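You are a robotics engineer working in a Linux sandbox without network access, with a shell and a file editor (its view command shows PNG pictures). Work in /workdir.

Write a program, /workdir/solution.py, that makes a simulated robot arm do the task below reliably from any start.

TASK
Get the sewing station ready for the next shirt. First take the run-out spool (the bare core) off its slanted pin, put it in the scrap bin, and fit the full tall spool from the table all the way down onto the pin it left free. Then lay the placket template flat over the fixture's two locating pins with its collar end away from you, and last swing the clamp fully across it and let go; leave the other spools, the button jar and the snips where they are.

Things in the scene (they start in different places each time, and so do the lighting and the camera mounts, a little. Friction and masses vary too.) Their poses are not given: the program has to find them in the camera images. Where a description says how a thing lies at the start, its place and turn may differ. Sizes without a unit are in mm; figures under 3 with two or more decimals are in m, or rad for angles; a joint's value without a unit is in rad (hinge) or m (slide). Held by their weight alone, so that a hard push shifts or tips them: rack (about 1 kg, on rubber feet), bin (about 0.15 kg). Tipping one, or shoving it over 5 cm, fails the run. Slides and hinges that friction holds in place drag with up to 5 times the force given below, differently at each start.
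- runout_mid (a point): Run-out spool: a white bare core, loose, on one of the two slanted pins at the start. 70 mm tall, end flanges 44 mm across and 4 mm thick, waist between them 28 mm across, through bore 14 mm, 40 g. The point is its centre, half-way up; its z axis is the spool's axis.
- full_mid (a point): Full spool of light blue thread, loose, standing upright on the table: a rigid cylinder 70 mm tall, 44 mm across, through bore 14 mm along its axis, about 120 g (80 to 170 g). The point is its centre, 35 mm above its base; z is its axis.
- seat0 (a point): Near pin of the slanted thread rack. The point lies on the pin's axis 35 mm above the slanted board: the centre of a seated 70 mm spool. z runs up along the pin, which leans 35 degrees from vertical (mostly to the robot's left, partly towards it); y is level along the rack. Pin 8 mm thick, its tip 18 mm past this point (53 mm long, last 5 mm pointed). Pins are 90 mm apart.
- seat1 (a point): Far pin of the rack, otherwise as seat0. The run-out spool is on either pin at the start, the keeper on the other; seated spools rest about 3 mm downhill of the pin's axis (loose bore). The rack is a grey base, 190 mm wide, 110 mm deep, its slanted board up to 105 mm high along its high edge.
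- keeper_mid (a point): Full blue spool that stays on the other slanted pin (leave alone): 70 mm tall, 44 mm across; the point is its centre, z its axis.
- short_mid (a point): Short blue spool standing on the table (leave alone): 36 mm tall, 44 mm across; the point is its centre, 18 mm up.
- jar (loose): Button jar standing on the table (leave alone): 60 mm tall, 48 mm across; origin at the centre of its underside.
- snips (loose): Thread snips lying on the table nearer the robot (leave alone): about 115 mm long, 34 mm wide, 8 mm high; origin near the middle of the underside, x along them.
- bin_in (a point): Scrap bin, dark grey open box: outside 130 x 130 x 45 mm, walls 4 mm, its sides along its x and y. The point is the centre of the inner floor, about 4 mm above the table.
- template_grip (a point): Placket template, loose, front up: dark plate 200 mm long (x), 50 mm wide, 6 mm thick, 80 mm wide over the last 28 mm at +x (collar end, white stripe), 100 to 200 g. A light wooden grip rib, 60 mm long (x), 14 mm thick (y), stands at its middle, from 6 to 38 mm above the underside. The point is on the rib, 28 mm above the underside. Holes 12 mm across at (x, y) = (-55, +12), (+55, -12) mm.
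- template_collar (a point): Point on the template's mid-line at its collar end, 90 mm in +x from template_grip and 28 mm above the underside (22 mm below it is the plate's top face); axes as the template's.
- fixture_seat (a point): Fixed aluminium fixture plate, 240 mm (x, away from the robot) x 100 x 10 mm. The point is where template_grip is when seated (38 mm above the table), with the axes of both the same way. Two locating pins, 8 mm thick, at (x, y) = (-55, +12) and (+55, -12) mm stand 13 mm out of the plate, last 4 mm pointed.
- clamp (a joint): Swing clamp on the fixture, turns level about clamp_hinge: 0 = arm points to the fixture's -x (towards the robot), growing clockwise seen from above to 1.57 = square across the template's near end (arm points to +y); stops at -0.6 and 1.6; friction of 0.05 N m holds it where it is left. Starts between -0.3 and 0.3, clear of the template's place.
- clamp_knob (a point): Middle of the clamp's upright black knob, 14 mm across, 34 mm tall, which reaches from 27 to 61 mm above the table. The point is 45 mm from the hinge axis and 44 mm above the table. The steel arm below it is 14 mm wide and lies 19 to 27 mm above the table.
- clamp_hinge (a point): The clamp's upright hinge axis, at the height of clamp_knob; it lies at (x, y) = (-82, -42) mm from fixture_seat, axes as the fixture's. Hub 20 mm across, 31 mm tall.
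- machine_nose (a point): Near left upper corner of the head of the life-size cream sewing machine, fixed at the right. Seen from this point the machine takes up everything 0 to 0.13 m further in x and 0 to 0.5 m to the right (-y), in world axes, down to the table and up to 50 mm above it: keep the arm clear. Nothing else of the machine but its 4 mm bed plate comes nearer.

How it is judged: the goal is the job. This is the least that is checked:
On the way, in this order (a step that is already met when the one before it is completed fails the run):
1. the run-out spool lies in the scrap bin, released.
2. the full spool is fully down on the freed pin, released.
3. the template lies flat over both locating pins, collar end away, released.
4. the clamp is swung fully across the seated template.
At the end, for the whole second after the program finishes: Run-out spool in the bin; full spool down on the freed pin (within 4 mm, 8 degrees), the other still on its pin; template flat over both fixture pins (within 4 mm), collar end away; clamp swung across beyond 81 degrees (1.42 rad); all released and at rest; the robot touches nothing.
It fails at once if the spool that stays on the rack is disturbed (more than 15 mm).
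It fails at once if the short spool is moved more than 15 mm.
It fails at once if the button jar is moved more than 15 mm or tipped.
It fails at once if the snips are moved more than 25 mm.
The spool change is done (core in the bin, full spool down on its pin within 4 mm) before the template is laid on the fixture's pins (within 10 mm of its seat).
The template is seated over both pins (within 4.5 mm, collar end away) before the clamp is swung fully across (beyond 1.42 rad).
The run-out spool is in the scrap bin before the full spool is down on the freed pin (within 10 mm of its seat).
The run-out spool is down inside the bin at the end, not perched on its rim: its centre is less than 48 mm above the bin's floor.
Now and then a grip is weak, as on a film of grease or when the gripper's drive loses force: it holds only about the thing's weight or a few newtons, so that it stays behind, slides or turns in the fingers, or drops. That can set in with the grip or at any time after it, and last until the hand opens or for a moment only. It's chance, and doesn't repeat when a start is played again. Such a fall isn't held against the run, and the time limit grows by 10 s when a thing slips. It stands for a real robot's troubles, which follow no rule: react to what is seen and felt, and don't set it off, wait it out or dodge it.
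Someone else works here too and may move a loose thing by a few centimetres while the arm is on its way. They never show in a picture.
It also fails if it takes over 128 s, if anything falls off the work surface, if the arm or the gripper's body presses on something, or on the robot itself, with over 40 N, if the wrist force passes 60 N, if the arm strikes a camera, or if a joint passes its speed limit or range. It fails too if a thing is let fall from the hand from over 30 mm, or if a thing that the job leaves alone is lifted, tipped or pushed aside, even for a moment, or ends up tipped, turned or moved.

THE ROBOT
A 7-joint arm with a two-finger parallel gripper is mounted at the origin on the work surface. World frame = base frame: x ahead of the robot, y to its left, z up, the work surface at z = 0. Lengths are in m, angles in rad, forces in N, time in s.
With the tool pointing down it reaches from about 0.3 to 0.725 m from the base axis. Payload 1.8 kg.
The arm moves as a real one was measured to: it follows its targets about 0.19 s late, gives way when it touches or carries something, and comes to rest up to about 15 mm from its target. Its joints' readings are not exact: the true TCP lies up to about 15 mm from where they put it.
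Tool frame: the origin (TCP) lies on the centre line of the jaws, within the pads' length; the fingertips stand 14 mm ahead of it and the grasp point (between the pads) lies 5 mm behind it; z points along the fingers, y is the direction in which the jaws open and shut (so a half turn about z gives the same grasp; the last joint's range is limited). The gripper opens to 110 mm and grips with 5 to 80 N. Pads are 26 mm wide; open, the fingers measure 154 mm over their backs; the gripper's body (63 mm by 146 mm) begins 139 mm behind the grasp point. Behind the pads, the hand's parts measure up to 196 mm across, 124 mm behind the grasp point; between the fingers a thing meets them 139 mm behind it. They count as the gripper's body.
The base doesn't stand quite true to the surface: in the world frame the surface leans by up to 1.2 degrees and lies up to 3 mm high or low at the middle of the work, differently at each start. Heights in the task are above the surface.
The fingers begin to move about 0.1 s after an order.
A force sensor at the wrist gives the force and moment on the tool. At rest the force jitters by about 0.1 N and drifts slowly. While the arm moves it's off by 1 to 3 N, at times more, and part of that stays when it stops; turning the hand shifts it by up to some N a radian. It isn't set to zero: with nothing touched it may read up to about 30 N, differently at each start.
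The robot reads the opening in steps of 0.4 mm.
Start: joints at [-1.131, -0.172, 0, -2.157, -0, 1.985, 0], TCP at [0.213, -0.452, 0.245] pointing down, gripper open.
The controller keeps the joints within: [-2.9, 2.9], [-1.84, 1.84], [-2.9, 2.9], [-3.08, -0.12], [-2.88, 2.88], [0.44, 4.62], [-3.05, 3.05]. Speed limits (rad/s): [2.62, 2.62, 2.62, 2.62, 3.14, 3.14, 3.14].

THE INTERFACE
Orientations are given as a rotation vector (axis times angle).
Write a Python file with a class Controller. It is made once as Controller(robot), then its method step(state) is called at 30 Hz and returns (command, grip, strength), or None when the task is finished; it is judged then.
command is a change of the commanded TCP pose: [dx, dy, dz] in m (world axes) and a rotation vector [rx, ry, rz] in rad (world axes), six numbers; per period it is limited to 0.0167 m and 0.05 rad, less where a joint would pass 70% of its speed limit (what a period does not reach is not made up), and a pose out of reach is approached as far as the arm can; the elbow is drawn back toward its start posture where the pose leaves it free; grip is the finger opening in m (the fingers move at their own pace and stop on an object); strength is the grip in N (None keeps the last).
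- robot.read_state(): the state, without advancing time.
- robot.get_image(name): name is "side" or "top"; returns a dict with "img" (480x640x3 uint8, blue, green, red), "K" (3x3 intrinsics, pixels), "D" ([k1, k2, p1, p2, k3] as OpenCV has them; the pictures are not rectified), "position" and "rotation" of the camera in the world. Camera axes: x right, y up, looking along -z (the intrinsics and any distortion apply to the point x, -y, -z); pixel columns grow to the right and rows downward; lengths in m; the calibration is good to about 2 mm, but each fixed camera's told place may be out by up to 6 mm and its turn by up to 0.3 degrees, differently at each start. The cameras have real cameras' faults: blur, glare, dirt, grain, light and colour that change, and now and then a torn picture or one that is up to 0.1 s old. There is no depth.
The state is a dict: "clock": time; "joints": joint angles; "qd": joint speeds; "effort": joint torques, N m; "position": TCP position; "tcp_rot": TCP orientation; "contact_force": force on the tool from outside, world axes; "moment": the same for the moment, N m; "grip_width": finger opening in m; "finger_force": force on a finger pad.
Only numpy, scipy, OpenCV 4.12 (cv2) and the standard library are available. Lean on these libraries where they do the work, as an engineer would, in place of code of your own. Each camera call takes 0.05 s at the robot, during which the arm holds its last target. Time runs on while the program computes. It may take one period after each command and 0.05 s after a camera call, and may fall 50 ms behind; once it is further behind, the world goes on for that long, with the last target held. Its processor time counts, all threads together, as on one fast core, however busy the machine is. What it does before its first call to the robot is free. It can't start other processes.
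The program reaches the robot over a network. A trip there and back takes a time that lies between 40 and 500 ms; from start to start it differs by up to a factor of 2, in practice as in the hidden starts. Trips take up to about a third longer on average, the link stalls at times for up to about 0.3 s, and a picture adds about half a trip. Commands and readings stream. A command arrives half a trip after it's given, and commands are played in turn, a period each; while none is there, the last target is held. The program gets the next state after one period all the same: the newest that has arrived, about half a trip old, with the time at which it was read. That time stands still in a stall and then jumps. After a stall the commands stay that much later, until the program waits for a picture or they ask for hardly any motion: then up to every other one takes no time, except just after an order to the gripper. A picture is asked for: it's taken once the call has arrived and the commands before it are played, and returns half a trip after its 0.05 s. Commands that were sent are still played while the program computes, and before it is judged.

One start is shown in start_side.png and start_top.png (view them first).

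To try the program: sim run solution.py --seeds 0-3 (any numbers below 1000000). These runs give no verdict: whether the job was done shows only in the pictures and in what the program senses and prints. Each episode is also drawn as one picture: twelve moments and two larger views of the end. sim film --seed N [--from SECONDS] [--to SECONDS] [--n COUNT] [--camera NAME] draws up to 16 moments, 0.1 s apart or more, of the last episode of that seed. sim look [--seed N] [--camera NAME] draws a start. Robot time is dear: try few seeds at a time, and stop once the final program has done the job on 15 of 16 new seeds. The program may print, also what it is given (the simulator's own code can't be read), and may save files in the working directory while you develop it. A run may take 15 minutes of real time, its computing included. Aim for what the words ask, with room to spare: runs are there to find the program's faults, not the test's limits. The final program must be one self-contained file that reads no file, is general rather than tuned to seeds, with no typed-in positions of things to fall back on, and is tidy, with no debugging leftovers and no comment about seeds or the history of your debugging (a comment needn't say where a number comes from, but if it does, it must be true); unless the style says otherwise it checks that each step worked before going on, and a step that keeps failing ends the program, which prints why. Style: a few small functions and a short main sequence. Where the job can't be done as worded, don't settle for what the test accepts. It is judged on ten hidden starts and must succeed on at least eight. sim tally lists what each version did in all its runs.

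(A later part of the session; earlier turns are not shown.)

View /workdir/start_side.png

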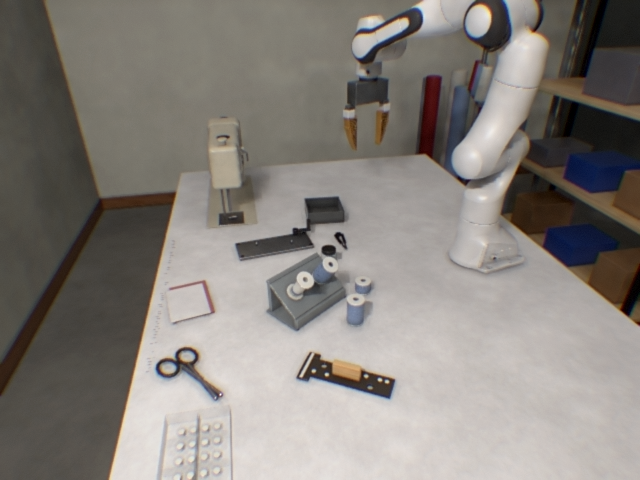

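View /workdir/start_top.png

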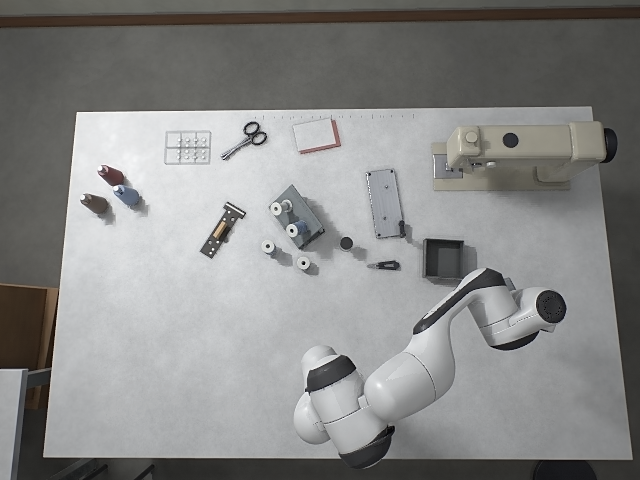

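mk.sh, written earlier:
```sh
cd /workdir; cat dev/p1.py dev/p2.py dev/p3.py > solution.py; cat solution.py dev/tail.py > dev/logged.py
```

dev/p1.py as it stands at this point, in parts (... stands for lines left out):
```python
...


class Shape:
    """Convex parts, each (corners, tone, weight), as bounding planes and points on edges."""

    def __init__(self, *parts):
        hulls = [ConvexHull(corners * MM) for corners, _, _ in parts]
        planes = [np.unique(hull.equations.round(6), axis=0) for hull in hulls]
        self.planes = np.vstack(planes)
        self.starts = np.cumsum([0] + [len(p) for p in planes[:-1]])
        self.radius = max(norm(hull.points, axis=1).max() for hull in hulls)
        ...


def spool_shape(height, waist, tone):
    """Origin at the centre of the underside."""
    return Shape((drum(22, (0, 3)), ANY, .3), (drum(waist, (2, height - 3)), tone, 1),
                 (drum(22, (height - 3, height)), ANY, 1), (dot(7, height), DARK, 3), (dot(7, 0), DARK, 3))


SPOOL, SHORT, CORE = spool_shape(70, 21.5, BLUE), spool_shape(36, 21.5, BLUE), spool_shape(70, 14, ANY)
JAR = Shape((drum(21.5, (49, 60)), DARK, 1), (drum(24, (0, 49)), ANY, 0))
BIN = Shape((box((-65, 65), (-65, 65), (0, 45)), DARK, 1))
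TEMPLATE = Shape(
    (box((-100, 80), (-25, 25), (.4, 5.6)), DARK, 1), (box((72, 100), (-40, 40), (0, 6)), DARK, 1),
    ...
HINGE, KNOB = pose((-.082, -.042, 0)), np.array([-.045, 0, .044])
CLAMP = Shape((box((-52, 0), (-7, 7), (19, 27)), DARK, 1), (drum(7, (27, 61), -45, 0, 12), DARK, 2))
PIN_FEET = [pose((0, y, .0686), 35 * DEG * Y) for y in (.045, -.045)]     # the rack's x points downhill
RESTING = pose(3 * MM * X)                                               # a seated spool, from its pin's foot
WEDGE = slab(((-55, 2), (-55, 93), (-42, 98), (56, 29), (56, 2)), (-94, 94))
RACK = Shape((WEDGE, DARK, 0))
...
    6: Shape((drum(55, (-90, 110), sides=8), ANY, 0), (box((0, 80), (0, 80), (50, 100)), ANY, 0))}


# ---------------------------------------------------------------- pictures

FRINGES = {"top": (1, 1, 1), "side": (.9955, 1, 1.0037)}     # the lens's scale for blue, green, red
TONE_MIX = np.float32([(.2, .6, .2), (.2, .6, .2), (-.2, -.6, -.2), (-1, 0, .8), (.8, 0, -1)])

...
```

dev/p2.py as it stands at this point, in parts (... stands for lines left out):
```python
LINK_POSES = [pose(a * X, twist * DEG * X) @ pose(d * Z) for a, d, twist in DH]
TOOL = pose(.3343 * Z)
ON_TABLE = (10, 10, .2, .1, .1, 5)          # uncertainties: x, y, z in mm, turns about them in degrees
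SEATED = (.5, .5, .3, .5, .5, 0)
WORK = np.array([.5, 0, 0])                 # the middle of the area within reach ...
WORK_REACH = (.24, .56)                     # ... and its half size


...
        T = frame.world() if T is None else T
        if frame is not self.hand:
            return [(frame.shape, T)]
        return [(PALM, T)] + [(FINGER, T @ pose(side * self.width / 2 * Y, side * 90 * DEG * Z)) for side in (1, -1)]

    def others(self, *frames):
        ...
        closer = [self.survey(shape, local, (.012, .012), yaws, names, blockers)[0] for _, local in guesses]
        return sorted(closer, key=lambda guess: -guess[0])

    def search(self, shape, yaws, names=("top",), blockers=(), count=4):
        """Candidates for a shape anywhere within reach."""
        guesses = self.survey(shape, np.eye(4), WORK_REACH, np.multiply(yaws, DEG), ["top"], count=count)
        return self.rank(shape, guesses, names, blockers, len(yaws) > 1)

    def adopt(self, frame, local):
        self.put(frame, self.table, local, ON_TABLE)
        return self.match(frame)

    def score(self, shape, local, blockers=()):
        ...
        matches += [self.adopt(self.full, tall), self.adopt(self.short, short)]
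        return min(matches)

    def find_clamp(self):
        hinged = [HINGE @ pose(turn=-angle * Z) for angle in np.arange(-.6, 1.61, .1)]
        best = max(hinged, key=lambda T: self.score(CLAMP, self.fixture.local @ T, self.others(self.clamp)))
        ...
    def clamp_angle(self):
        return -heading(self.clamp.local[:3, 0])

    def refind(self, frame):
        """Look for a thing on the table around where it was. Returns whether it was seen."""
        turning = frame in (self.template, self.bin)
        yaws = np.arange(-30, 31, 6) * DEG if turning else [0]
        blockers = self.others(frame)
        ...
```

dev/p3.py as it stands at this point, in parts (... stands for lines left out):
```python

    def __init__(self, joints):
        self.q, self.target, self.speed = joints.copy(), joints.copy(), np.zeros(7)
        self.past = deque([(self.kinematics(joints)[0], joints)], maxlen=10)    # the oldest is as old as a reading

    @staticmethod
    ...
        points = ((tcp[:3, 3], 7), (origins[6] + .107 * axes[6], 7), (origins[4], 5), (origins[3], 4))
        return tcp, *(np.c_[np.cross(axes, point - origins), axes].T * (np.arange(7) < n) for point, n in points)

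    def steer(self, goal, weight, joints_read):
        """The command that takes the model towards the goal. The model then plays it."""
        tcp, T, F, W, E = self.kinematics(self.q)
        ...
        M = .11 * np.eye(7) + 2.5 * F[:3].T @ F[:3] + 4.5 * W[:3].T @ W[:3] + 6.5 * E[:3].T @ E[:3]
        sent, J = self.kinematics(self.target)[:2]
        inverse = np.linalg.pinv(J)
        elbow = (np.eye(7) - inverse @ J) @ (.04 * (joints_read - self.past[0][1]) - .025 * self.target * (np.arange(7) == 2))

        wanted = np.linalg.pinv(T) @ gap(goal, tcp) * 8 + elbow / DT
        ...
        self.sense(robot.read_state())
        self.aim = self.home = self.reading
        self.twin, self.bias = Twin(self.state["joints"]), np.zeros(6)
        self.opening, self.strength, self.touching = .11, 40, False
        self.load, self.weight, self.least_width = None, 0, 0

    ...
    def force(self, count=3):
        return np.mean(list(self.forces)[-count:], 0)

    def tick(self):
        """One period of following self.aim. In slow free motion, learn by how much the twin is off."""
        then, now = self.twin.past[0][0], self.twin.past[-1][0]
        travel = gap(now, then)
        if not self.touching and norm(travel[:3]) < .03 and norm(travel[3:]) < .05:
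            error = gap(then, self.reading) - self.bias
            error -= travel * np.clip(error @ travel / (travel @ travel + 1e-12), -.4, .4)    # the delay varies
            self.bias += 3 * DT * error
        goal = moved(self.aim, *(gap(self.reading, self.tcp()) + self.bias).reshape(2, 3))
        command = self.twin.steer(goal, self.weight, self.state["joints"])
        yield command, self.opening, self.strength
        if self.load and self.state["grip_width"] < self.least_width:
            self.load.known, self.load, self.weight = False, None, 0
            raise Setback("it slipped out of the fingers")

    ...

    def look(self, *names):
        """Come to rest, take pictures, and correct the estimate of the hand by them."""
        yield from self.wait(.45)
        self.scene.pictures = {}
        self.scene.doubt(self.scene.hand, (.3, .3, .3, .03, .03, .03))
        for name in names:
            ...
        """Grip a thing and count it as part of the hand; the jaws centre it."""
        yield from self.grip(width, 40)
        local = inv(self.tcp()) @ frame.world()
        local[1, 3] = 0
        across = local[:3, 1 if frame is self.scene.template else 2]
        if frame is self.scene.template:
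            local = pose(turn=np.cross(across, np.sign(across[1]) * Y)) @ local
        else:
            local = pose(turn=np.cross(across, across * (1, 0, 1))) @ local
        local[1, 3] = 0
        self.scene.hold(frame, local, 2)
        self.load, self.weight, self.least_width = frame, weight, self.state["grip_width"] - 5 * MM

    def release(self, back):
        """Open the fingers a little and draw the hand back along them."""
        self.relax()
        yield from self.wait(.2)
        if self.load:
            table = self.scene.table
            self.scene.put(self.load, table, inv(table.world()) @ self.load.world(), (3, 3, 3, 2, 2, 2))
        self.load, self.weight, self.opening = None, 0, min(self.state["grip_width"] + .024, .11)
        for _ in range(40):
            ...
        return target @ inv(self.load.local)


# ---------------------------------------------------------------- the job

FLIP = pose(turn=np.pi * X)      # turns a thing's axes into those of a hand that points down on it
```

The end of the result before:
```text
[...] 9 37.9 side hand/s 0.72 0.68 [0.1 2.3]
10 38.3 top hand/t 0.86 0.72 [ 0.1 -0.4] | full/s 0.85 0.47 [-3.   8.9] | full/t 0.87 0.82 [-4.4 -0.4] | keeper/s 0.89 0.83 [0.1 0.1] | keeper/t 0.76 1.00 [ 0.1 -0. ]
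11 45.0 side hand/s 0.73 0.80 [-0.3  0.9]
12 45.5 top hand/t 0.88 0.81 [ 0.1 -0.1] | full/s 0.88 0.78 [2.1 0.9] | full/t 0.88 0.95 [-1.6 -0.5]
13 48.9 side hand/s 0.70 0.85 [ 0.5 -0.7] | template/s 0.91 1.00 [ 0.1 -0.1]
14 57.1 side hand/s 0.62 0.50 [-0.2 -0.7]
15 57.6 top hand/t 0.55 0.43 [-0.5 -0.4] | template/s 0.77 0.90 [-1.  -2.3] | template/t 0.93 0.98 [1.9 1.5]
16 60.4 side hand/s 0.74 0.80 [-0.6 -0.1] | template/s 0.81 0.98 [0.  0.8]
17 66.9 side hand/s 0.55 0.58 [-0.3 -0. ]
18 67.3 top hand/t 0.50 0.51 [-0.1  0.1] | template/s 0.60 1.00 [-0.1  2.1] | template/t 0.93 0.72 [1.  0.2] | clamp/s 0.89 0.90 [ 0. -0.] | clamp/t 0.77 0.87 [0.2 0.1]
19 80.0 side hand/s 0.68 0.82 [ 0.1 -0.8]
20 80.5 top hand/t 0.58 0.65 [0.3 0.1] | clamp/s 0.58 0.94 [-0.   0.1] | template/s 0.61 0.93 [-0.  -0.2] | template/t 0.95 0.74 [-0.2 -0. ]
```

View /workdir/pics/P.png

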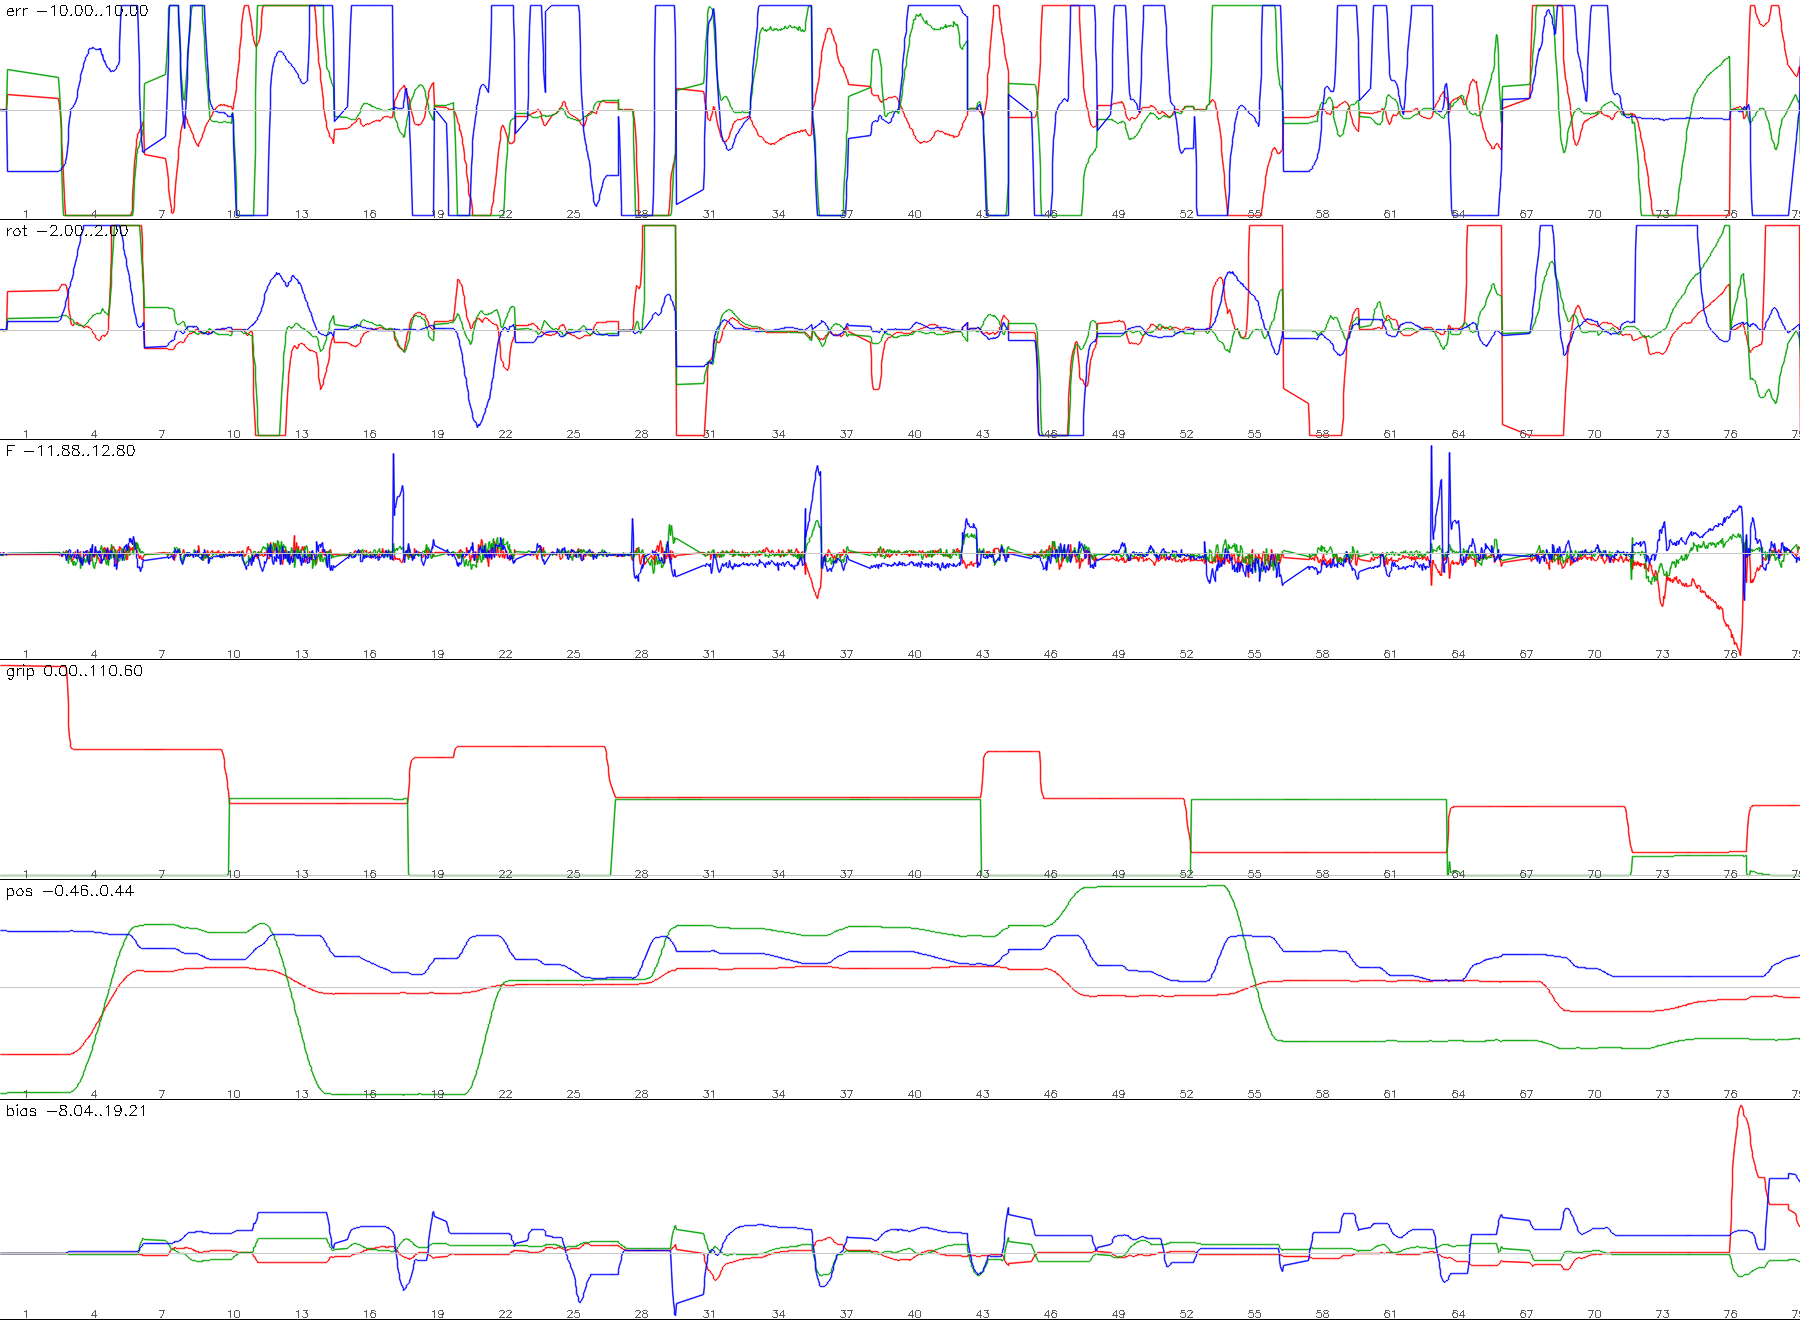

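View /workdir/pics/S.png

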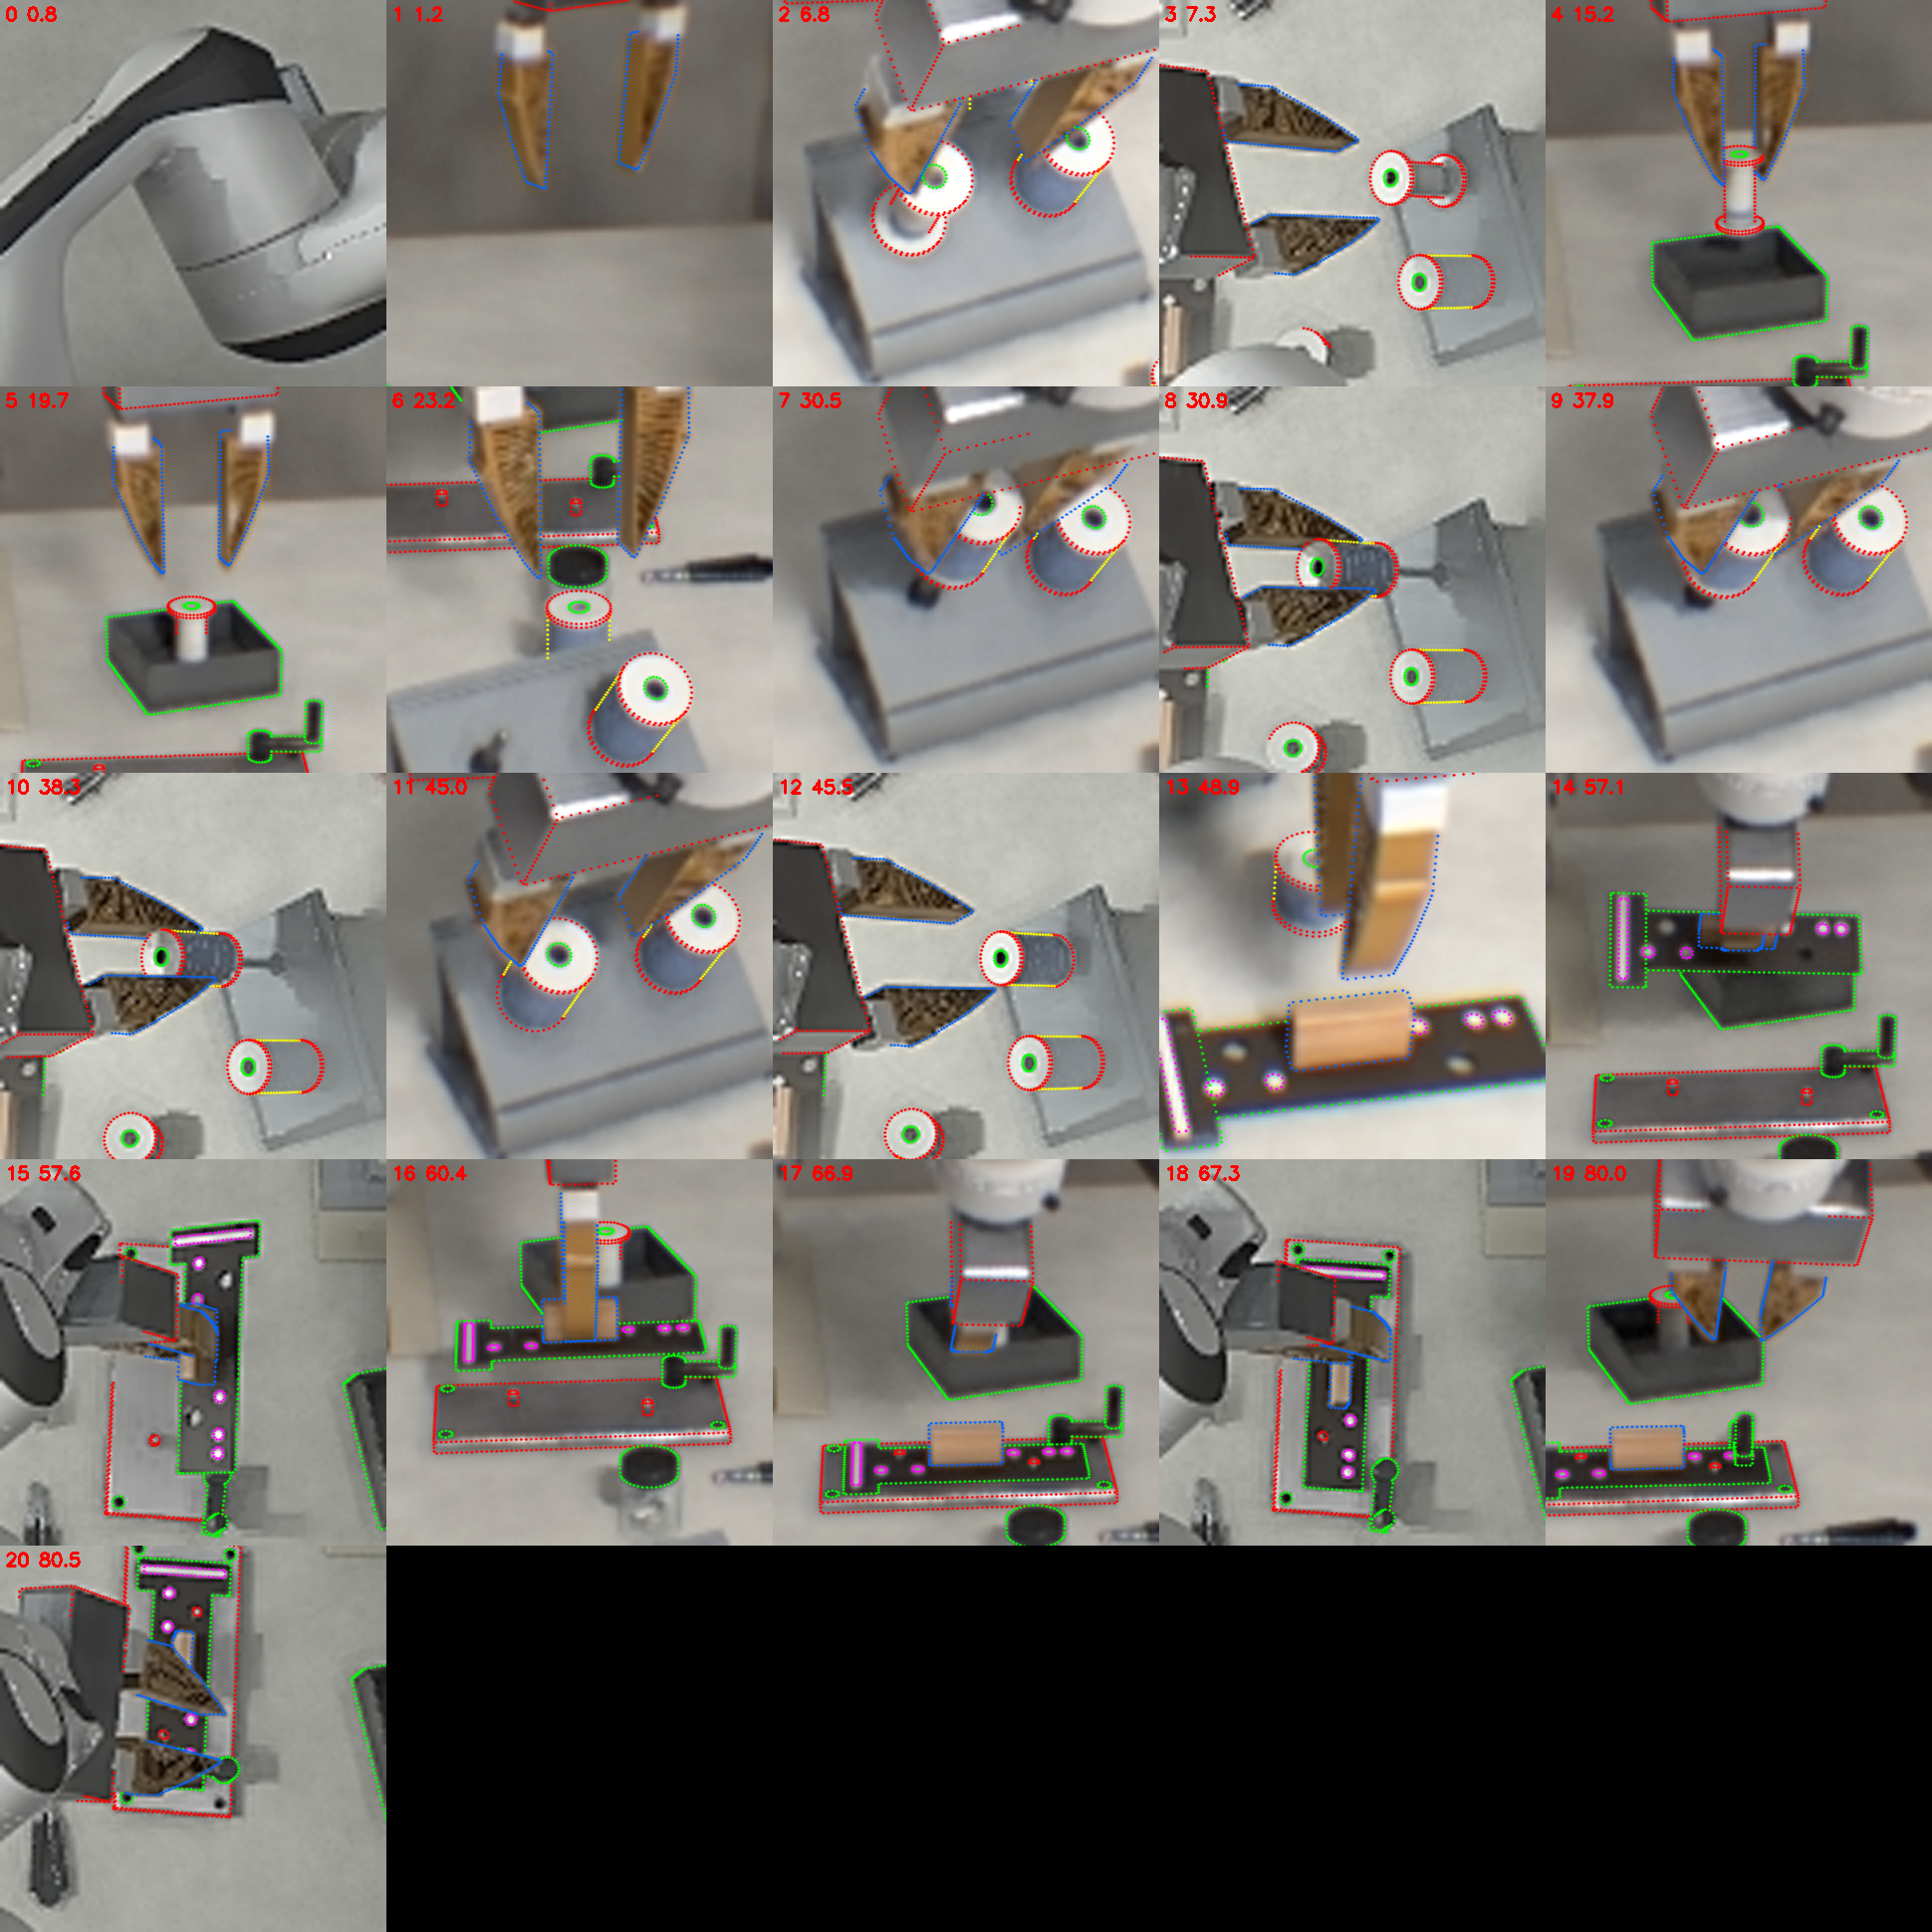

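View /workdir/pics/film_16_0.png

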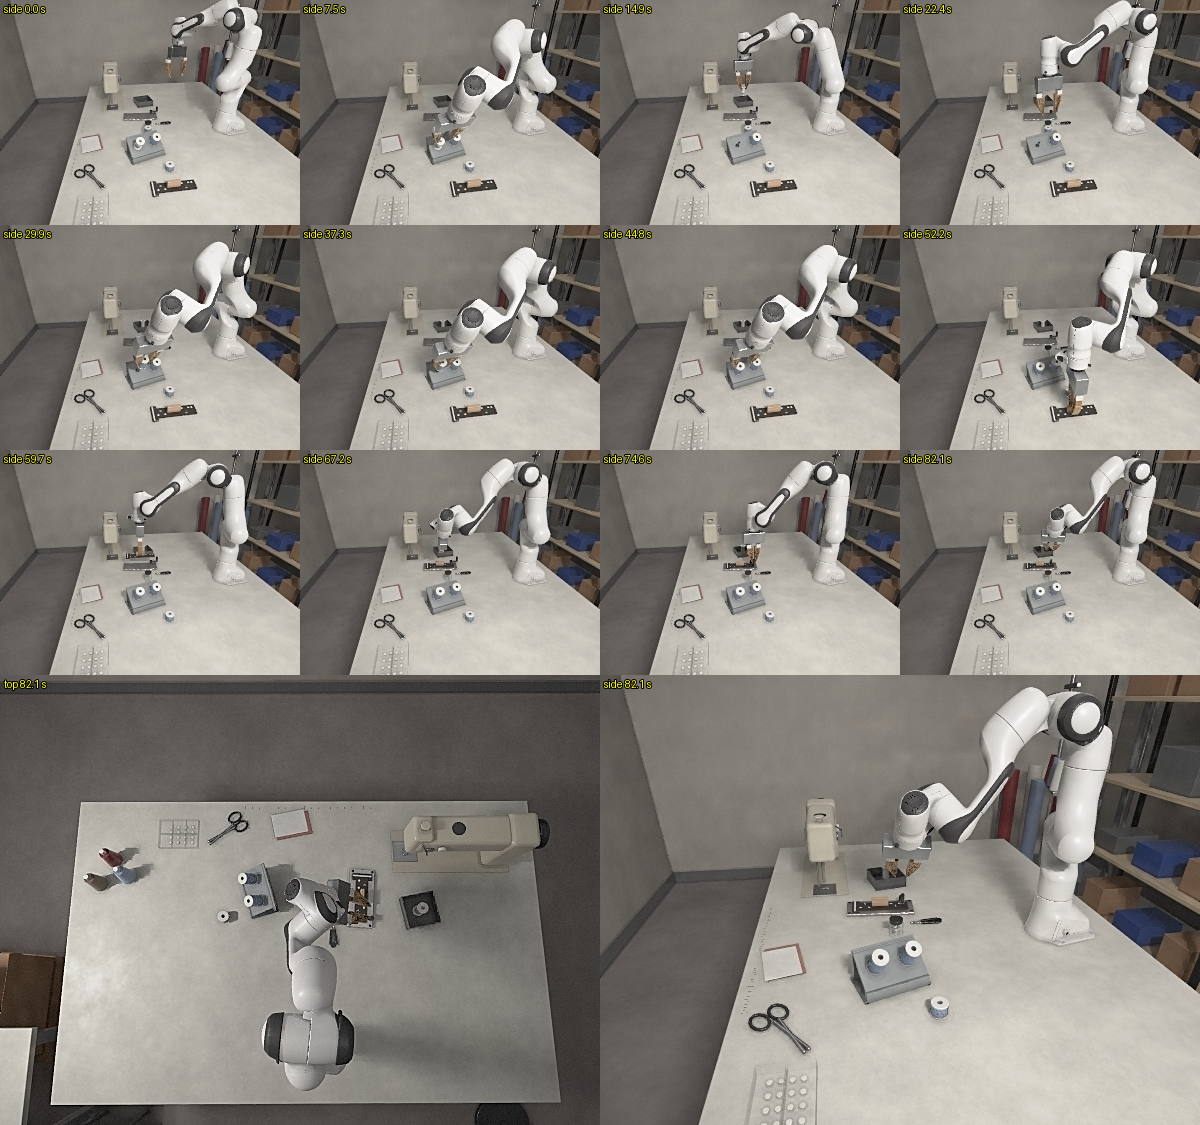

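```bash
cd /workdir; python3 - <<'E'
s=open('dev/p1.py').read()
s=s.replace('''    """Convex parts, each (corners, tone, weight), as bounding planes and points on edges."""

    def __init__(self, *parts):
        hulls = [ConvexHull(corners * MM) for corners, _, _ in parts]
        planes = [np.unique(hull.equations.round(6), axis=0) for hull in hulls]
''','''    """Convex parts, each (corners, tone, weight), as points on edges and as bounding planes.

    The planes come from walls instead, if the thing is hollow.
    """

    def __init__(self, *parts, walls=()):
        hulls = [ConvexHull(corners * MM) for corners, _, _ in parts]
        solids = [ConvexHull(corners * MM) for corners in walls] or hulls
        planes = [np.unique(solid.equations.round(6), axis=0) for solid in solids]
''')
s=s.replace("BIN = Shape((box((-65, 65), (-65, 65), (0, 45)), DARK, 1))","""BIN = Shape((box((-65, 65), (-65, 65), (0, 45)), DARK, 1),
            walls=[box(*sides, (0, 45)) for at in (-65, 61) for sides in itertools.permutations(((at, at + 4), (-65, 65)))])""")
s=s.replace('''    """Origin at the centre of the underside."""
    return Shape((drum(22, (0, 3)), ANY, .3), (drum(waist, (2, height - 3)), tone, 1),
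                 (drum(22, (height - 3, height)), ANY, 1), (dot(7, height), DARK, 3), (dot(7, 0), DARK, 3))''','''    """Origin at the centre of the underside."""
    return Shape((drum(22, (0, 3)), ANY, .3), (drum(waist, (2, height - 3)), tone, 1),
                 (drum(22, (height - 3, height)), ANY, 1), (dot(7, height), DARK, 3), (dot(7, 0), DARK, 3))''')
s=s.replace("RESTING = pose(3 * MM * X) ","LYING = pose((-.035, 0, .022), 90 * DEG * Y)                             # a tall spool on its side\nRESTING = pose(3 * MM * X) ")
open('dev/p1.py','w').write(s)

s=open('dev/p2.py').read()
s=s.replace("SEATED = (.5, .5, .3, .5, .5, 0)\n","SEATED = (.5, .5, .3, .5, .5, 0)\nANYHOW = (4, 4, 4, 4, 4, 4)\n")
s=s.replace('''    def search(self, shape, yaws, names=("top",), blockers=(), count=4):
        """Candidates for a shape anywhere within reach."""
        guesses = self.survey(shape, np.eye(4), WORK_REACH, np.multiply(yaws, DEG), ["top"], count=count)
''','''    def search(self, shape, yaws, names=("top",), blockers=(), count=4, posture=np.eye(4)):
        """Candidates for a shape anywhere within reach."""
        guesses = self.survey(shape, posture, WORK_REACH, np.multiply(yaws, DEG), ["top"], count=count)
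''')
s=s.replace('''    def adopt(self, frame, local):
        self.put(frame, self.table, local, ON_TABLE)
''','''    def adopt(self, frame, local, spread=ON_TABLE):
        self.put(frame, self.table, local, spread)
''')
s=s.replace('''    def find_clamp(self):''','''    def find_lost(self, frame):
        """Find a thing that may have fallen, with the arm out of the way. Returns whether it was found."""
        shape, blockers = frame.shape, self.others(frame)
        if frame is self.template:
            guesses = self.search(shape, range(-120, 121, 5), blockers=blockers)[:2]
            guesses = [(0, local @ pose(rise * MM * Z, tilt * DEG * Y)) for _, local in guesses
                       for rise, tilt in ((0, 0), (10, 0), (15, -5), (15, 5), (23, 0))]
        else:
            guesses = self.search(shape, [0], self.pictures, blockers, 10)
            guesses += self.search(shape, range(0, 360, 10), self.pictures, blockers, 10, LYING)
            guesses = [(0, moved(local, rise * MM * Z)) for _, local in sorted(guesses, key=lambda g: -g[0])[:4]
                       for rise in (0, 5, 10)]
            guesses.append((0, self.rack.local @ self.free_pin @ RESTING))
        ranked = self.rank(shape, guesses, self.pictures, blockers, frame is self.template)
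        print('lost', [(round(s, 2), (T[:3, 3] / MM).round(), T[2, 2].round(1)) for s, T in ranked[:5]])
        score, local = ranked[0]
        frame.known = score > .35 and self.adopt(frame, local, ANYHOW) > .5
        return frame.known

    def find_clamp(self):''')
s=s.replace("turning = frame in (self.template, self.bin)","turning = frame in (self.template, self.bin) or frame.local[2, 2] < .5")
s=s.replace('''    def refind(self, frame):''','''    def pin(self):
        """The foot of the pin that the core was on."""
        return self.rack.world() @ self.free_pin

    def refind(self, frame):''')
open('dev/p2.py','w').write(s)

s=open('dev/p3.py').read()
s=s.replace("maxlen=10)    # the oldest is as old as a reading","maxlen=20)")
s=s.replace("def steer(self, goal, weight, joints_read):","def steer(self, goal, weight, posture_error):").replace("(.04 * (joints_read - self.past[0][1])","(.04 * posture_error")
s=s.replace("self.past = deque([(self.kinematics(joints)[0], joints)], maxlen=20)","self.past = deque([(self.kinematics(joints)[0], joints)] * 20, maxlen=20)")
a=s.index('    def tick(');b=s.index('        yield command, self.opening')
s=s[:a]+'''    def tick(self):
        """One period of following self.aim. In slow free motion, learn by how much the twin is off."""
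        unbiased = moved(self.reading, *self.bias.reshape(2, 3))
        recent = list(self.twin.past)[:-6]     # the reading belongs to one of these; the delay varies
        then, joints = min(recent, key=lambda entry: norm((entry[0] - unbiased)[:3] * (.2, .2, .2, 1)))
        travel = gap(self.twin.past[-1][0], self.twin.past[-10][0])
        self.free_for = 0 if self.touching else self.free_for + DT
        if self.free_for > .6 and norm(travel[:3]) < .03 and norm(travel[3:]) < .05:
            self.bias += 3 * DT * gap(then, unbiased)
        goal = moved(self.aim, *(gap(self.reading, self.tcp()) + self.bias).reshape(2, 3))
        command = self.twin.steer(goal, self.weight, self.state["joints"] - joints)
'''+s[b:]
s=s.replace("self.opening, self.strength, self.touching = .11, 40, False","self.opening, self.strength, self.touching, self.free_for = .11, 40, False, 0")
s=s.replace('''        yield from self.wait(.45)
        self.scene.pictures = {}''','''        for _ in range(30):
            yield from self.tick()
            travel = gap(self.twin.past[-1][0], self.twin.past[-5][0])
            if norm(travel[:3]) < 1.2 * MM and norm(travel[3:]) < .005:
                break
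        self.scene.pictures = {}''')
s=s.replace('''        local[1, 3] = 0
        across = local[:3, 1 if frame is self.scene.template else 2]
        if frame is self.scene.template:
            local = pose(turn=np.cross(across, np.sign(across[1]) * Y)) @ local
        else:
            local = pose(turn=np.cross(across, across * (1, 0, 1))) @ local
        local[1, 3] = 0
''','''        if frame is self.scene.template:
            local = pose(turn=np.cross(local[:3, 1], -Y)) @ local
        else:
            local = pose(turn=np.cross(local[:3, 2], local[:3, 2] * (1, 0, 1))) @ local
        local[1, 3] = 0
''')
s=s.replace("self.load.world(), (3, 3, 3, 2, 2, 2))","self.load.world(), ANYHOW)")
s=s.replace("self.load.known, self.load, self.weight = False, None, 0","self.load.known, self.load, self.weight = False, None, 0")
a=s.index('# ---------------------------------------------------------------- the job')
s=s[:a]+'''# ---------------------------------------------------------------- moves that the steps share

def hand_on(T, height, yaw=0):
    """The hand pointing down the z axis of T, with the TCP at a height on it."""
    return T @ pose(height * Z, yaw * Z) @ pose(turn=np.pi * X)


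def leaned(T):
    """The hand raised and leaning to the left, so that the top camera sees under it."""
    return moved(T, .03 * Z, -min(32 * DEG - np.arctan(T[1, 3] / 1.6), 36 * DEG) * X)


def roomiest(scene, poses, opening, *ignored):
    """The pose of the hand with the most room around it; among those with plenty, the easiest for the arm."""
    hand = np.vstack([PALM.points[::6]] + [carry(T, FINGER.points[::3]) for T in finger_poses(opening)])
    things = scene.others(scene.hand, *scene.joints, *ignored)

    def merit(T):
        room = min(shape.distance(carry(inv(at) @ T, hand)).min() for shape, at in things if norm((at - T)[:2, 3]) < .3)
        last_joint = (heading(T[:3, 3]) - heading(upright(T)[:3, 0]) + np.pi) % (2 * np.pi) - np.pi
        wrist = norm(carry(T, -.33 * Z)[:2])
        return min(room, .02) - .002 * abs(last_joint - .5) - .2 * max(abs(wrist - .55) - .15, 0)

    return max(poses, key=merit)


def hover(arm, frame, plan):
    """Go to the pose plan() above a thing on the table, and make sure that the thing is still there."""
    for _ in range(3):
        goal, before = plan(), frame.local
        yield from arm.travel(goal)
        yield from arm.look("side")
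        seen = arm.scene.refind(frame)
        if not seen:
            yield from arm.glide(leaned(upright(goal)))
            yield from arm.look("side", "top")
            if not arm.scene.refind(frame):
                break
        if norm(gap(frame.local, before)[:3]) < 8 * MM:
            return None if seen else (yield from arm.glide(plan()))
        print("a thing was moved", gap(frame.local, before))
    raise Setback("a thing is not where it was")


def reach_in(arm, grasp, back):
    """Line up behind the grasp, and slide the open fingers around the thing."""
    yield from arm.glide(grasp @ pose(-back * Z))
    yield from arm.settle(2.5 * MM, 1.)
    if (yield from arm.feel(grasp, .06, 6)):
        raise Setback("the fingers ran into something")
    yield from arm.settle(2 * MM, .6)


def pick_spool(arm, spool, height, weight):
    """Take a tall spool from the table: by its top if it stands, else across its middle."""
    scene, lying = arm.scene, spool.world()[2, 2] < .7
    width = .028 if lying and spool is scene.core else .044

    def grasp():
        T = spool.world()
        if lying:
            level = pose(carry(T, .035 * Z) + .005 * Z, heading(T[:3, 2]) * Z)
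            tilts = (0,) if spool is scene.core else (-40 * DEG, 40 * DEG)
            poses = [hand_on(level @ pose(turn=tilt * Y), 0, yaw) for tilt in tilts for yaw in (0, np.pi)]
        else:
            poses = [hand_on(T, height, yaw * DEG) for yaw in range(0, 360, 15)]
        return roomiest(scene, poses, width + .024, spool)

    arm.opening = width + .024
    yield from hover(arm, spool, lambda: grasp() @ pose(-.075 * Z))
    yield from reach_in(arm, grasp(), .05)
    yield from arm.take(spool, width, weight)


def set_down(arm):
    """Stand the load where it came from, so that it can be gripped afresh."""
    scene, load = arm.scene, arm.load
    if load is scene.full and load.local[2, 2] > 0:
        load.local = load.local @ pose(.07 * Z, np.pi * X)
    spot = scene.table.world() @ arm.spots[load]
    yaws = range(0, 360, 15) if load is scene.full else [0]
    goal = roomiest(scene, [arm.placing(spot @ pose(turn=yaw * DEG * Z)) for yaw in yaws], .068, load)
    yield from arm.travel(moved(goal, .04 * Z))
    yield from arm.settle(3 * MM, 1.)
    yield from arm.feel(moved(goal, -.015 * Z), .04, 3)
    yield from arm.release(.07)


def present(arm, target, *names, view=lambda T: T):
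    """Bring the load to the target, and measure how it sits in the hand."""
    for _ in range(2):
        yield from arm.travel(view(arm.placing(target)))
        before = arm.load.local
        yield from arm.look(*names)
        if not arm.scene.refind_held(arm.load):
            raise Setback("it cannot be made out in the hand")
        change = gap(arm.load.local, before)
        print('held change', change[:3]/MM, change[3:]/DEG)
        if arm.load.local[2, 2] > -np.cos(15 * DEG):
            raise Setback("it has turned in the fingers")
        if norm(change[:3]) < 6 * MM and norm(change[3:]) < 4 * DEG:
            return
    raise Setback("it keeps moving in the fingers")


def thread(arm, seat, height, slack):
    """Lower the load along the z axis of seat from a height. Returns whether it went down to within slack."""
    start = arm.placing(seat @ pose(height * Z))
    yield from arm.glide(start)
    yield from arm.settle()
    yield from arm.feel(arm.placing(seat @ pose(-.014 * Z)), .03, 7)
    print('thread', (inv(seat) @ arm.load.world())[:3, 3]/MM)
    if (inv(seat) @ arm.load.world())[2, 3] < slack:
        return True
    arm.relax()
    yield from arm.glide(start, speed=.1)
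    return False


# ---------------------------------------------------------------- the steps

def core_in_bin(scene):
    x, y, z = carry(inv(scene.bin.world()) @ scene.core.world(), .035 * Z)
    return scene.core.known and max(abs(x), abs(y)) < .05 and z < .048


def on_pin(scene, spool):
    local = inv(scene.pin() @ RESTING) @ spool.world()
    return spool.known and norm(carry(local, .035 * Z) - .035 * Z) < 4.5 * MM and local[2, 2] > np.cos(7 * DEG)


def template_seated(scene):
    off = gap(inv(scene.fixture.world()) @ scene.template.world(), pose(.01 * Z))
    print('template off', off / [MM, MM, MM, DEG, DEG, DEG])
    return scene.template.known and abs(off[:3]).max() < 4 * MM and norm(off[4:]) < 3 * DEG


def pull_core(arm, scene):
    def grasp():
        return hand_on(scene.pin() @ RESTING, .062, np.pi)

    arm.opening = .066
    yield from arm.travel(grasp() @ pose(-.06 * Z))
    yield from arm.look("side", "top")
    if scene.match(scene.core) < .5:
        raise Setback("the core is not seen on its pin")
    yield from reach_in(arm, grasp(), .035)
    yield from arm.take(scene.core, .044, .4)
    yield from arm.glide(arm.aim @ pose(-.075 * Z), speed=.15)


def bin_the_core(arm, scene):
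    def over_bin(height):
        T = scene.bin.world()
        quarters = round((-.6 - heading(T[:3, 0])) / (np.pi / 2))
        return hand_on(T, height, quarters * np.pi / 2)

    if not arm.load:
        if core_in_bin(scene):
            return
        yield from pull_core(arm, scene) if on_pin(scene, scene.core) else pick_spool(arm, scene.core, .062, .4)
    yield from hover(arm, scene.bin, lambda: over_bin(.145))
    yield from arm.glide(over_bin(.125))
    if not (yield from arm.feel(over_bin(.01), .05, 3)) or not core_in_bin(scene):
        raise Setback("the core did not come down on the bin's floor")
    yield from arm.release(.06)
    yield from arm.look("side")
    if scene.match(scene.core) < .5 or not core_in_bin(scene):
        raise Setback("the core is not seen in the bin")


def fit_the_spool(arm, scene):
    spool = scene.full

    def seat():
        held = inv(scene.pin()) @ hand_on(scene.pin(), 0, np.pi) @ spool.local
        return scene.pin() @ pose(turn=heading(held[:3, 0]) * Z)

    if on_pin(scene, spool):
        return
    if spool.world()[2, 2] < .7:
        yield from pick_spool(arm, spool, .048, 1.2)
        yield from set_down(arm)
        spool.local = arm.spots[spool]
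    yield from pick_spool(arm, spool, .048, 1.2)
    for _ in range(3):
        yield from present(arm, seat() @ pose(.075 * Z), "side", "top")
        if scene.match(scene.keeper) < .5:
            raise Setback("the rack is not where it was")
        if (yield from thread(arm, seat(), .063, .015)):
            break
    else:
        raise Setback("the spool does not go onto the pin")
    yield from arm.release(.075)
    yield from arm.look("side", "top")
    if scene.match(spool) < .5 or not on_pin(scene, spool):
        raise Setback("the spool is not seen down on its pin")
    print('spool', (inv(scene.pin()) @ spool.world())[:3, 3] / MM)


def lay_the_template(arm, scene):
    template = scene.template

    def seat(height=0):
        return scene.fixture.world() @ pose((.01 + height) * Z)

    if template_seated(scene):
        return
    arm.opening = .04
    yield from hover(arm, template, lambda: hand_on(template.world(), .095))
    yield from reach_in(arm, hand_on(template.world(), .027), .04)
    yield from arm.take(template, .014, 1.5)
    for _ in range(3):
        yield from present(arm, seat(.1), "side", "top", view=leaned)
        yield from present(arm, seat(.055), "side")
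        if (yield from thread(arm, seat(), .024, .006)):
            break
    else:
        raise Setback("the template does not go over the pins")
    yield from arm.release(.06)
    yield from arm.glide(leaned(arm.aim))
    yield from arm.look("side", "top")
    if scene.match(template) < .5 or not template_seated(scene):
        raise Setback("the template is not seen flat over the pins")


def swing_the_clamp(arm, scene):
    def on_knob(angle):
        return hand_on(scene.fixture.world() @ HINGE @ pose(turn=-angle * Z) @ pose(KNOB), .008)

    if scene.find_clamp() < .4:
        raise Setback("the clamp is not seen")
    start = scene.clamp_angle()
    if start > 1.5:
        return
    arm.opening = .036
    yield from arm.glide(on_knob(start) @ pose(-.07 * Z)) if arm.aim[1, 3] > -.35 else arm.travel(on_knob(start) @ pose(-.07 * Z))
    yield from reach_in(arm, on_knob(start), .035)
    yield from arm.grip(.014, 10)
    zero, arm.touching = arm.force(5), True
    for angle in np.arange(start, 2.6, .7 * DT):      # the soft arm is led on past the stop, until it pushes firmly
        arm.aim = on_knob(min(angle, 1.6)) @ pose(-.045 * max(angle - 1.6, 0) * Y)
        yield from arm.tick()
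        if (arm.force() - zero) @ arm.aim[:3, 1] > (9 if angle > 1.6 else 18):
            break
    print('pushed', angle, gap(arm.tcp(), on_knob(1.6))[:3] / MM)
    yield from arm.release(.05)
    yield from arm.glide(leaned(arm.aim))
    yield from arm.look("side", "top")
    if scene.find_clamp() < .4 or scene.clamp_angle() < 1.5:
        raise Setback("the clamp is not seen fully across")
    print('clamp', scene.clamp_angle())


def take_stock(arm, scene, frame):
    """After a setback: free the hand, move out of the cameras' way, and find the things again."""
    if arm.load is scene.core:
        arm.relax()
    elif arm.load:
        yield from set_down(arm)
    else:
        yield from arm.release(.05)
    yield from arm.travel(arm.home)
    yield from arm.look("top", "side")
    for other in (scene.bin, scene.jar, scene.short):
        scene.refind(other)
    if frame and not arm.load and not scene.find_lost(frame):
        raise Setback("the thing cannot be found")


def job(arm, scene):
    for _ in range(3):
        yield from arm.look("top", "side")
        if scene.find_everything() > .5:
            break
    else:
        return print("Stopping: not all things can be found in the pictures.")
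    arm.spots = {f: f.local for f in (scene.full, scene.template)}
    for step, frame in ((bin_the_core, scene.core), (fit_the_spool, scene.full),
                        (lay_the_template, scene.template), (swing_the_clamp, None)):
        for attempt in range(5):
            try:
                if attempt:
                    yield from take_stock(arm, scene, frame)
                yield from step(arm, scene)
                break
            except Setback as why:
                print(f"{step.__name__}: {why}")
        else:
            return print(f"Stopping: {step.__name__} keeps failing.")
    print("Done.")


class Controller:
    def __init__(self, robot):
        self.scene = Scene()
        self.arm = Arm(robot, self.scene)
        self.commands = job(self.arm, self.scene)

    def step(self, state):
        self.arm.sense(state)
        return next(self.commands, None)
'''
open('dev/p3.py','w').write(s)
s=open('dev/p2.py').read()
s=s.replace("[(FINGER, T @ pose(side * self.width / 2 * Y, side * 90 * DEG * Z)) for side in (1, -1)]","[(FINGER, T @ finger) for finger in finger_poses(self.width)]")
open('dev/p2.py','w').write(s)
s=open('dev/p1.py').read()
s=s.replace('''

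# ---------------------------------------------------------------- pictures''','''

def finger_poses(opening):
    return [pose(side * opening / 2 * Y, side * 90 * DEG * Z) for side in (1, -1)]


# ---------------------------------------------------------------- pictures''')
open('dev/p1.py','w').write(s)
E
sh dev/mk.sh; OMP_NUM_THREADS=1 python3 dev/tune.py | tail -1; sim run dev/logged.py --seeds 2-5
```

```text
{} [0.69 0.61 0.13 0.76 4.34] [ 1.6   1.48  0.27  2.18 11.9 ] 6.08
seed 2: ran (65.29 s, 2.32 s of it while the program computed)
  peaks (forces smoothed over 0.04 s; joint_speed as a share of its limit): {'wrist_N': 13.09, 'joint_speed': 0.48}; upsets: ['bin was moved 19 mm at 11.9 s']
  printed:
    8.7 grip 0.03796 44.346972237467526
    12.1 a thing was moved [ 0.02 -0.01 -0.    0.   -0.   -0.01]
    24.7 grip 0.041245 39.99916741935522
    27.7 held change [-2.44  0.04 -1.07] [ 0.03 -0.86  0.  ]
    32.3 thread [ 0.24  2.17 -0.34]
    33.9 spool [ 0.68 -0.17 -0.3 ]
    33.9 template off [-80.26 548.81  -9.98  -0.     0.01 -11.88]
    40.8 grip 0.012045 39.98843443157966
    44.2 held change [-1.2  -0.15 -0.77] [ 0.04 -0.25 -0.06]
    46.7 held change [ 1.22 -0.03  0.74] [0.05 0.2  0.02]
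    49.6 thread [ 1.01 -0.73  0.7 ]
    52.3 template off [ 1.1  -0.5   0.58 -7.71 -2.57 -0.28]
    57.3 grip 0.01168 10.000036531473597
    60.4 pushed 2.3939041205263596 [ 1.   -1.9  -0.91]
    63.0 clamp 1.5999999999999992
    63.0 Done.
    tag 3973
seed 3: ran (64.12 s, 2.12 s of it while the program computed)
  peaks (forces smoothed over 0.04 s; joint_speed as a share of its limit): {'wrist_N': 13.9, 'joint_speed': 0.49}; upsets: ['bin was moved 25 mm at 3.1 s']
  printed:
    9.0 grip 0.03796 40.40919031309244
    12.4 a thing was moved [-0.01  0.02 -0.    0.   -0.   -0.01]
    23.7 grip 0.04088 39.987920244250844
    26.2 held change [ 0.24 -0.06 -0.41] [-0.   -0.24  0.  ]
    31.1 thread [ 1.43  1.76 -0.59]
    32.6 spool [ 2.08 -0.04 -0.37]
    32.6 template off [-158.1   479.76   -9.92   -0.01    0.01  -56.9 ]
    39.0 grip 0.012045 39.97122844472351
    42.2 held change [-0.88 -0.03 -1.78] [-0.   -0.08  0.07]
    44.4 held change [-0.24 -0.01  0.1 ] [ 0.02 -0.28 -0.01]
    48.4 thread [-0.08  0.22  1.16]
    51.0 template off [ 0.16  0.39  1.97 -0.53  1.46 -0.38]
    56.0 grip 0.01168 10.000466381170554
    59.3 pushed 2.474958336648393 [ 1.55  0.66 -0.2 ]
    61.8 clamp 1.6250427932299212
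    61.8 Done.
    tag 7994
seed 4: ran (68.49 s, 2.79 s of it while the program computed)
  peaks (forces smoothed over 0.04 s; joint_speed as a share of its limit): {'wrist_N': 15.41, 'joint_speed': 0.5}
  printed:
    9.7 grip 0.03796 42.26217699781728
    15.8 bin_the_core: it slipped out of the fingers
    19.4 lost [(0.91, array([-110., -314.,    5.]), 1.0), (0.81, array([-108., -316.,    0.]), 1.0), (0.79, array([-110., -312.,   10.]), 1.0), (0.74, array([ 48., 188.,   0.]), 1.0), (0.66, array([ 48., 192.,   5.]), 1.0)]
    27.9 grip 0.04015 39.99688502798449
    30.4 held change [-1.94  0.07 -2.56] [ 0.02 -1.02 -0.  ]
    34.7 thread [1.22 1.48 1.19]
    36.2 spool [ 0.87 -0.44 -0.24]
    36.2 template off [ -1.1  549.58 -10.01  -0.01   0.01 -66.36]
    43.4 grip 0.01168 39.9999644067384
    46.8 held change [ 0.19  0.02 -2.53] [ 0.   -0.02  0.07]
    49.0 held change [ 0.66 -0.02  1.73] [ 0.04 -0.27  0.02]
    52.5 thread [ 0.59 -0.29  1.31]
    55.1 template off [ 0.42 -1.03  1.46 -0.3   0.92 -0.28]
    60.1 grip 0.011314999999999999 10.000479182481286
    63.6 pushed 2.5445490507409865 [ 0.11  0.65 -1.3 ]
    66.2 clamp 1.5999999999999992
    66.2 Done.
    tag 9175
seed 5: ran (76.32 s, 2.33 s of it while the program computed)
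  peaks (forces smoothed over 0.04 s; joint_speed as a share of its limit): {'wrist_N': 17.55, 'joint_speed': 0.52}
  printed:
    10.2 grip 0.03796 44.6511518767511
    28.8 grip 0.040514999999999995 39.99994082275094
    32.0 held change [-0.65  0.   -3.63] [ 0.01 -1.    0.  ]
    36.7 thread [-0.72  1.32  1.44]
    38.4 spool [ 2.43 -0.59 -1.88]
    38.4 template off [-108.67  624.5   -10.09    0.      0.02   -1.55]
    46.0 grip 0.012045 39.98982130171498
    49.7 held change [ 0.45 -0.15 -0.45] [ 0.09 -0.37  0.06]
    52.0 held change [-0.66 -0.01 -0.93] [ 0.05  0.18 -0.  ]
    54.7 thread [-0.28 -0.57  1.9 ]
    57.5 template off [-0.73 -1.27  1.46 -4.76 -0.21 -0.3 ]
    63.2 grip 0.01168 9.999998070707079
    66.5 pushed 2.51850201526255 [ 1.81  1.27 -1.15]
    69.2 swing_the_clamp: the clamp is not seen fully across
    73.7 Done.
    tag 5054
seed 2 drawn, picture: /workdir/pics/film_20_2.png
seed 3 drawn, picture: /workdir/pics/film_20_3.png
seed 4 drawn, picture: /workdir/pics/film_20_4.png
seed 5 drawn, picture: /workdir/pics/film_20_5.png
4 run
```

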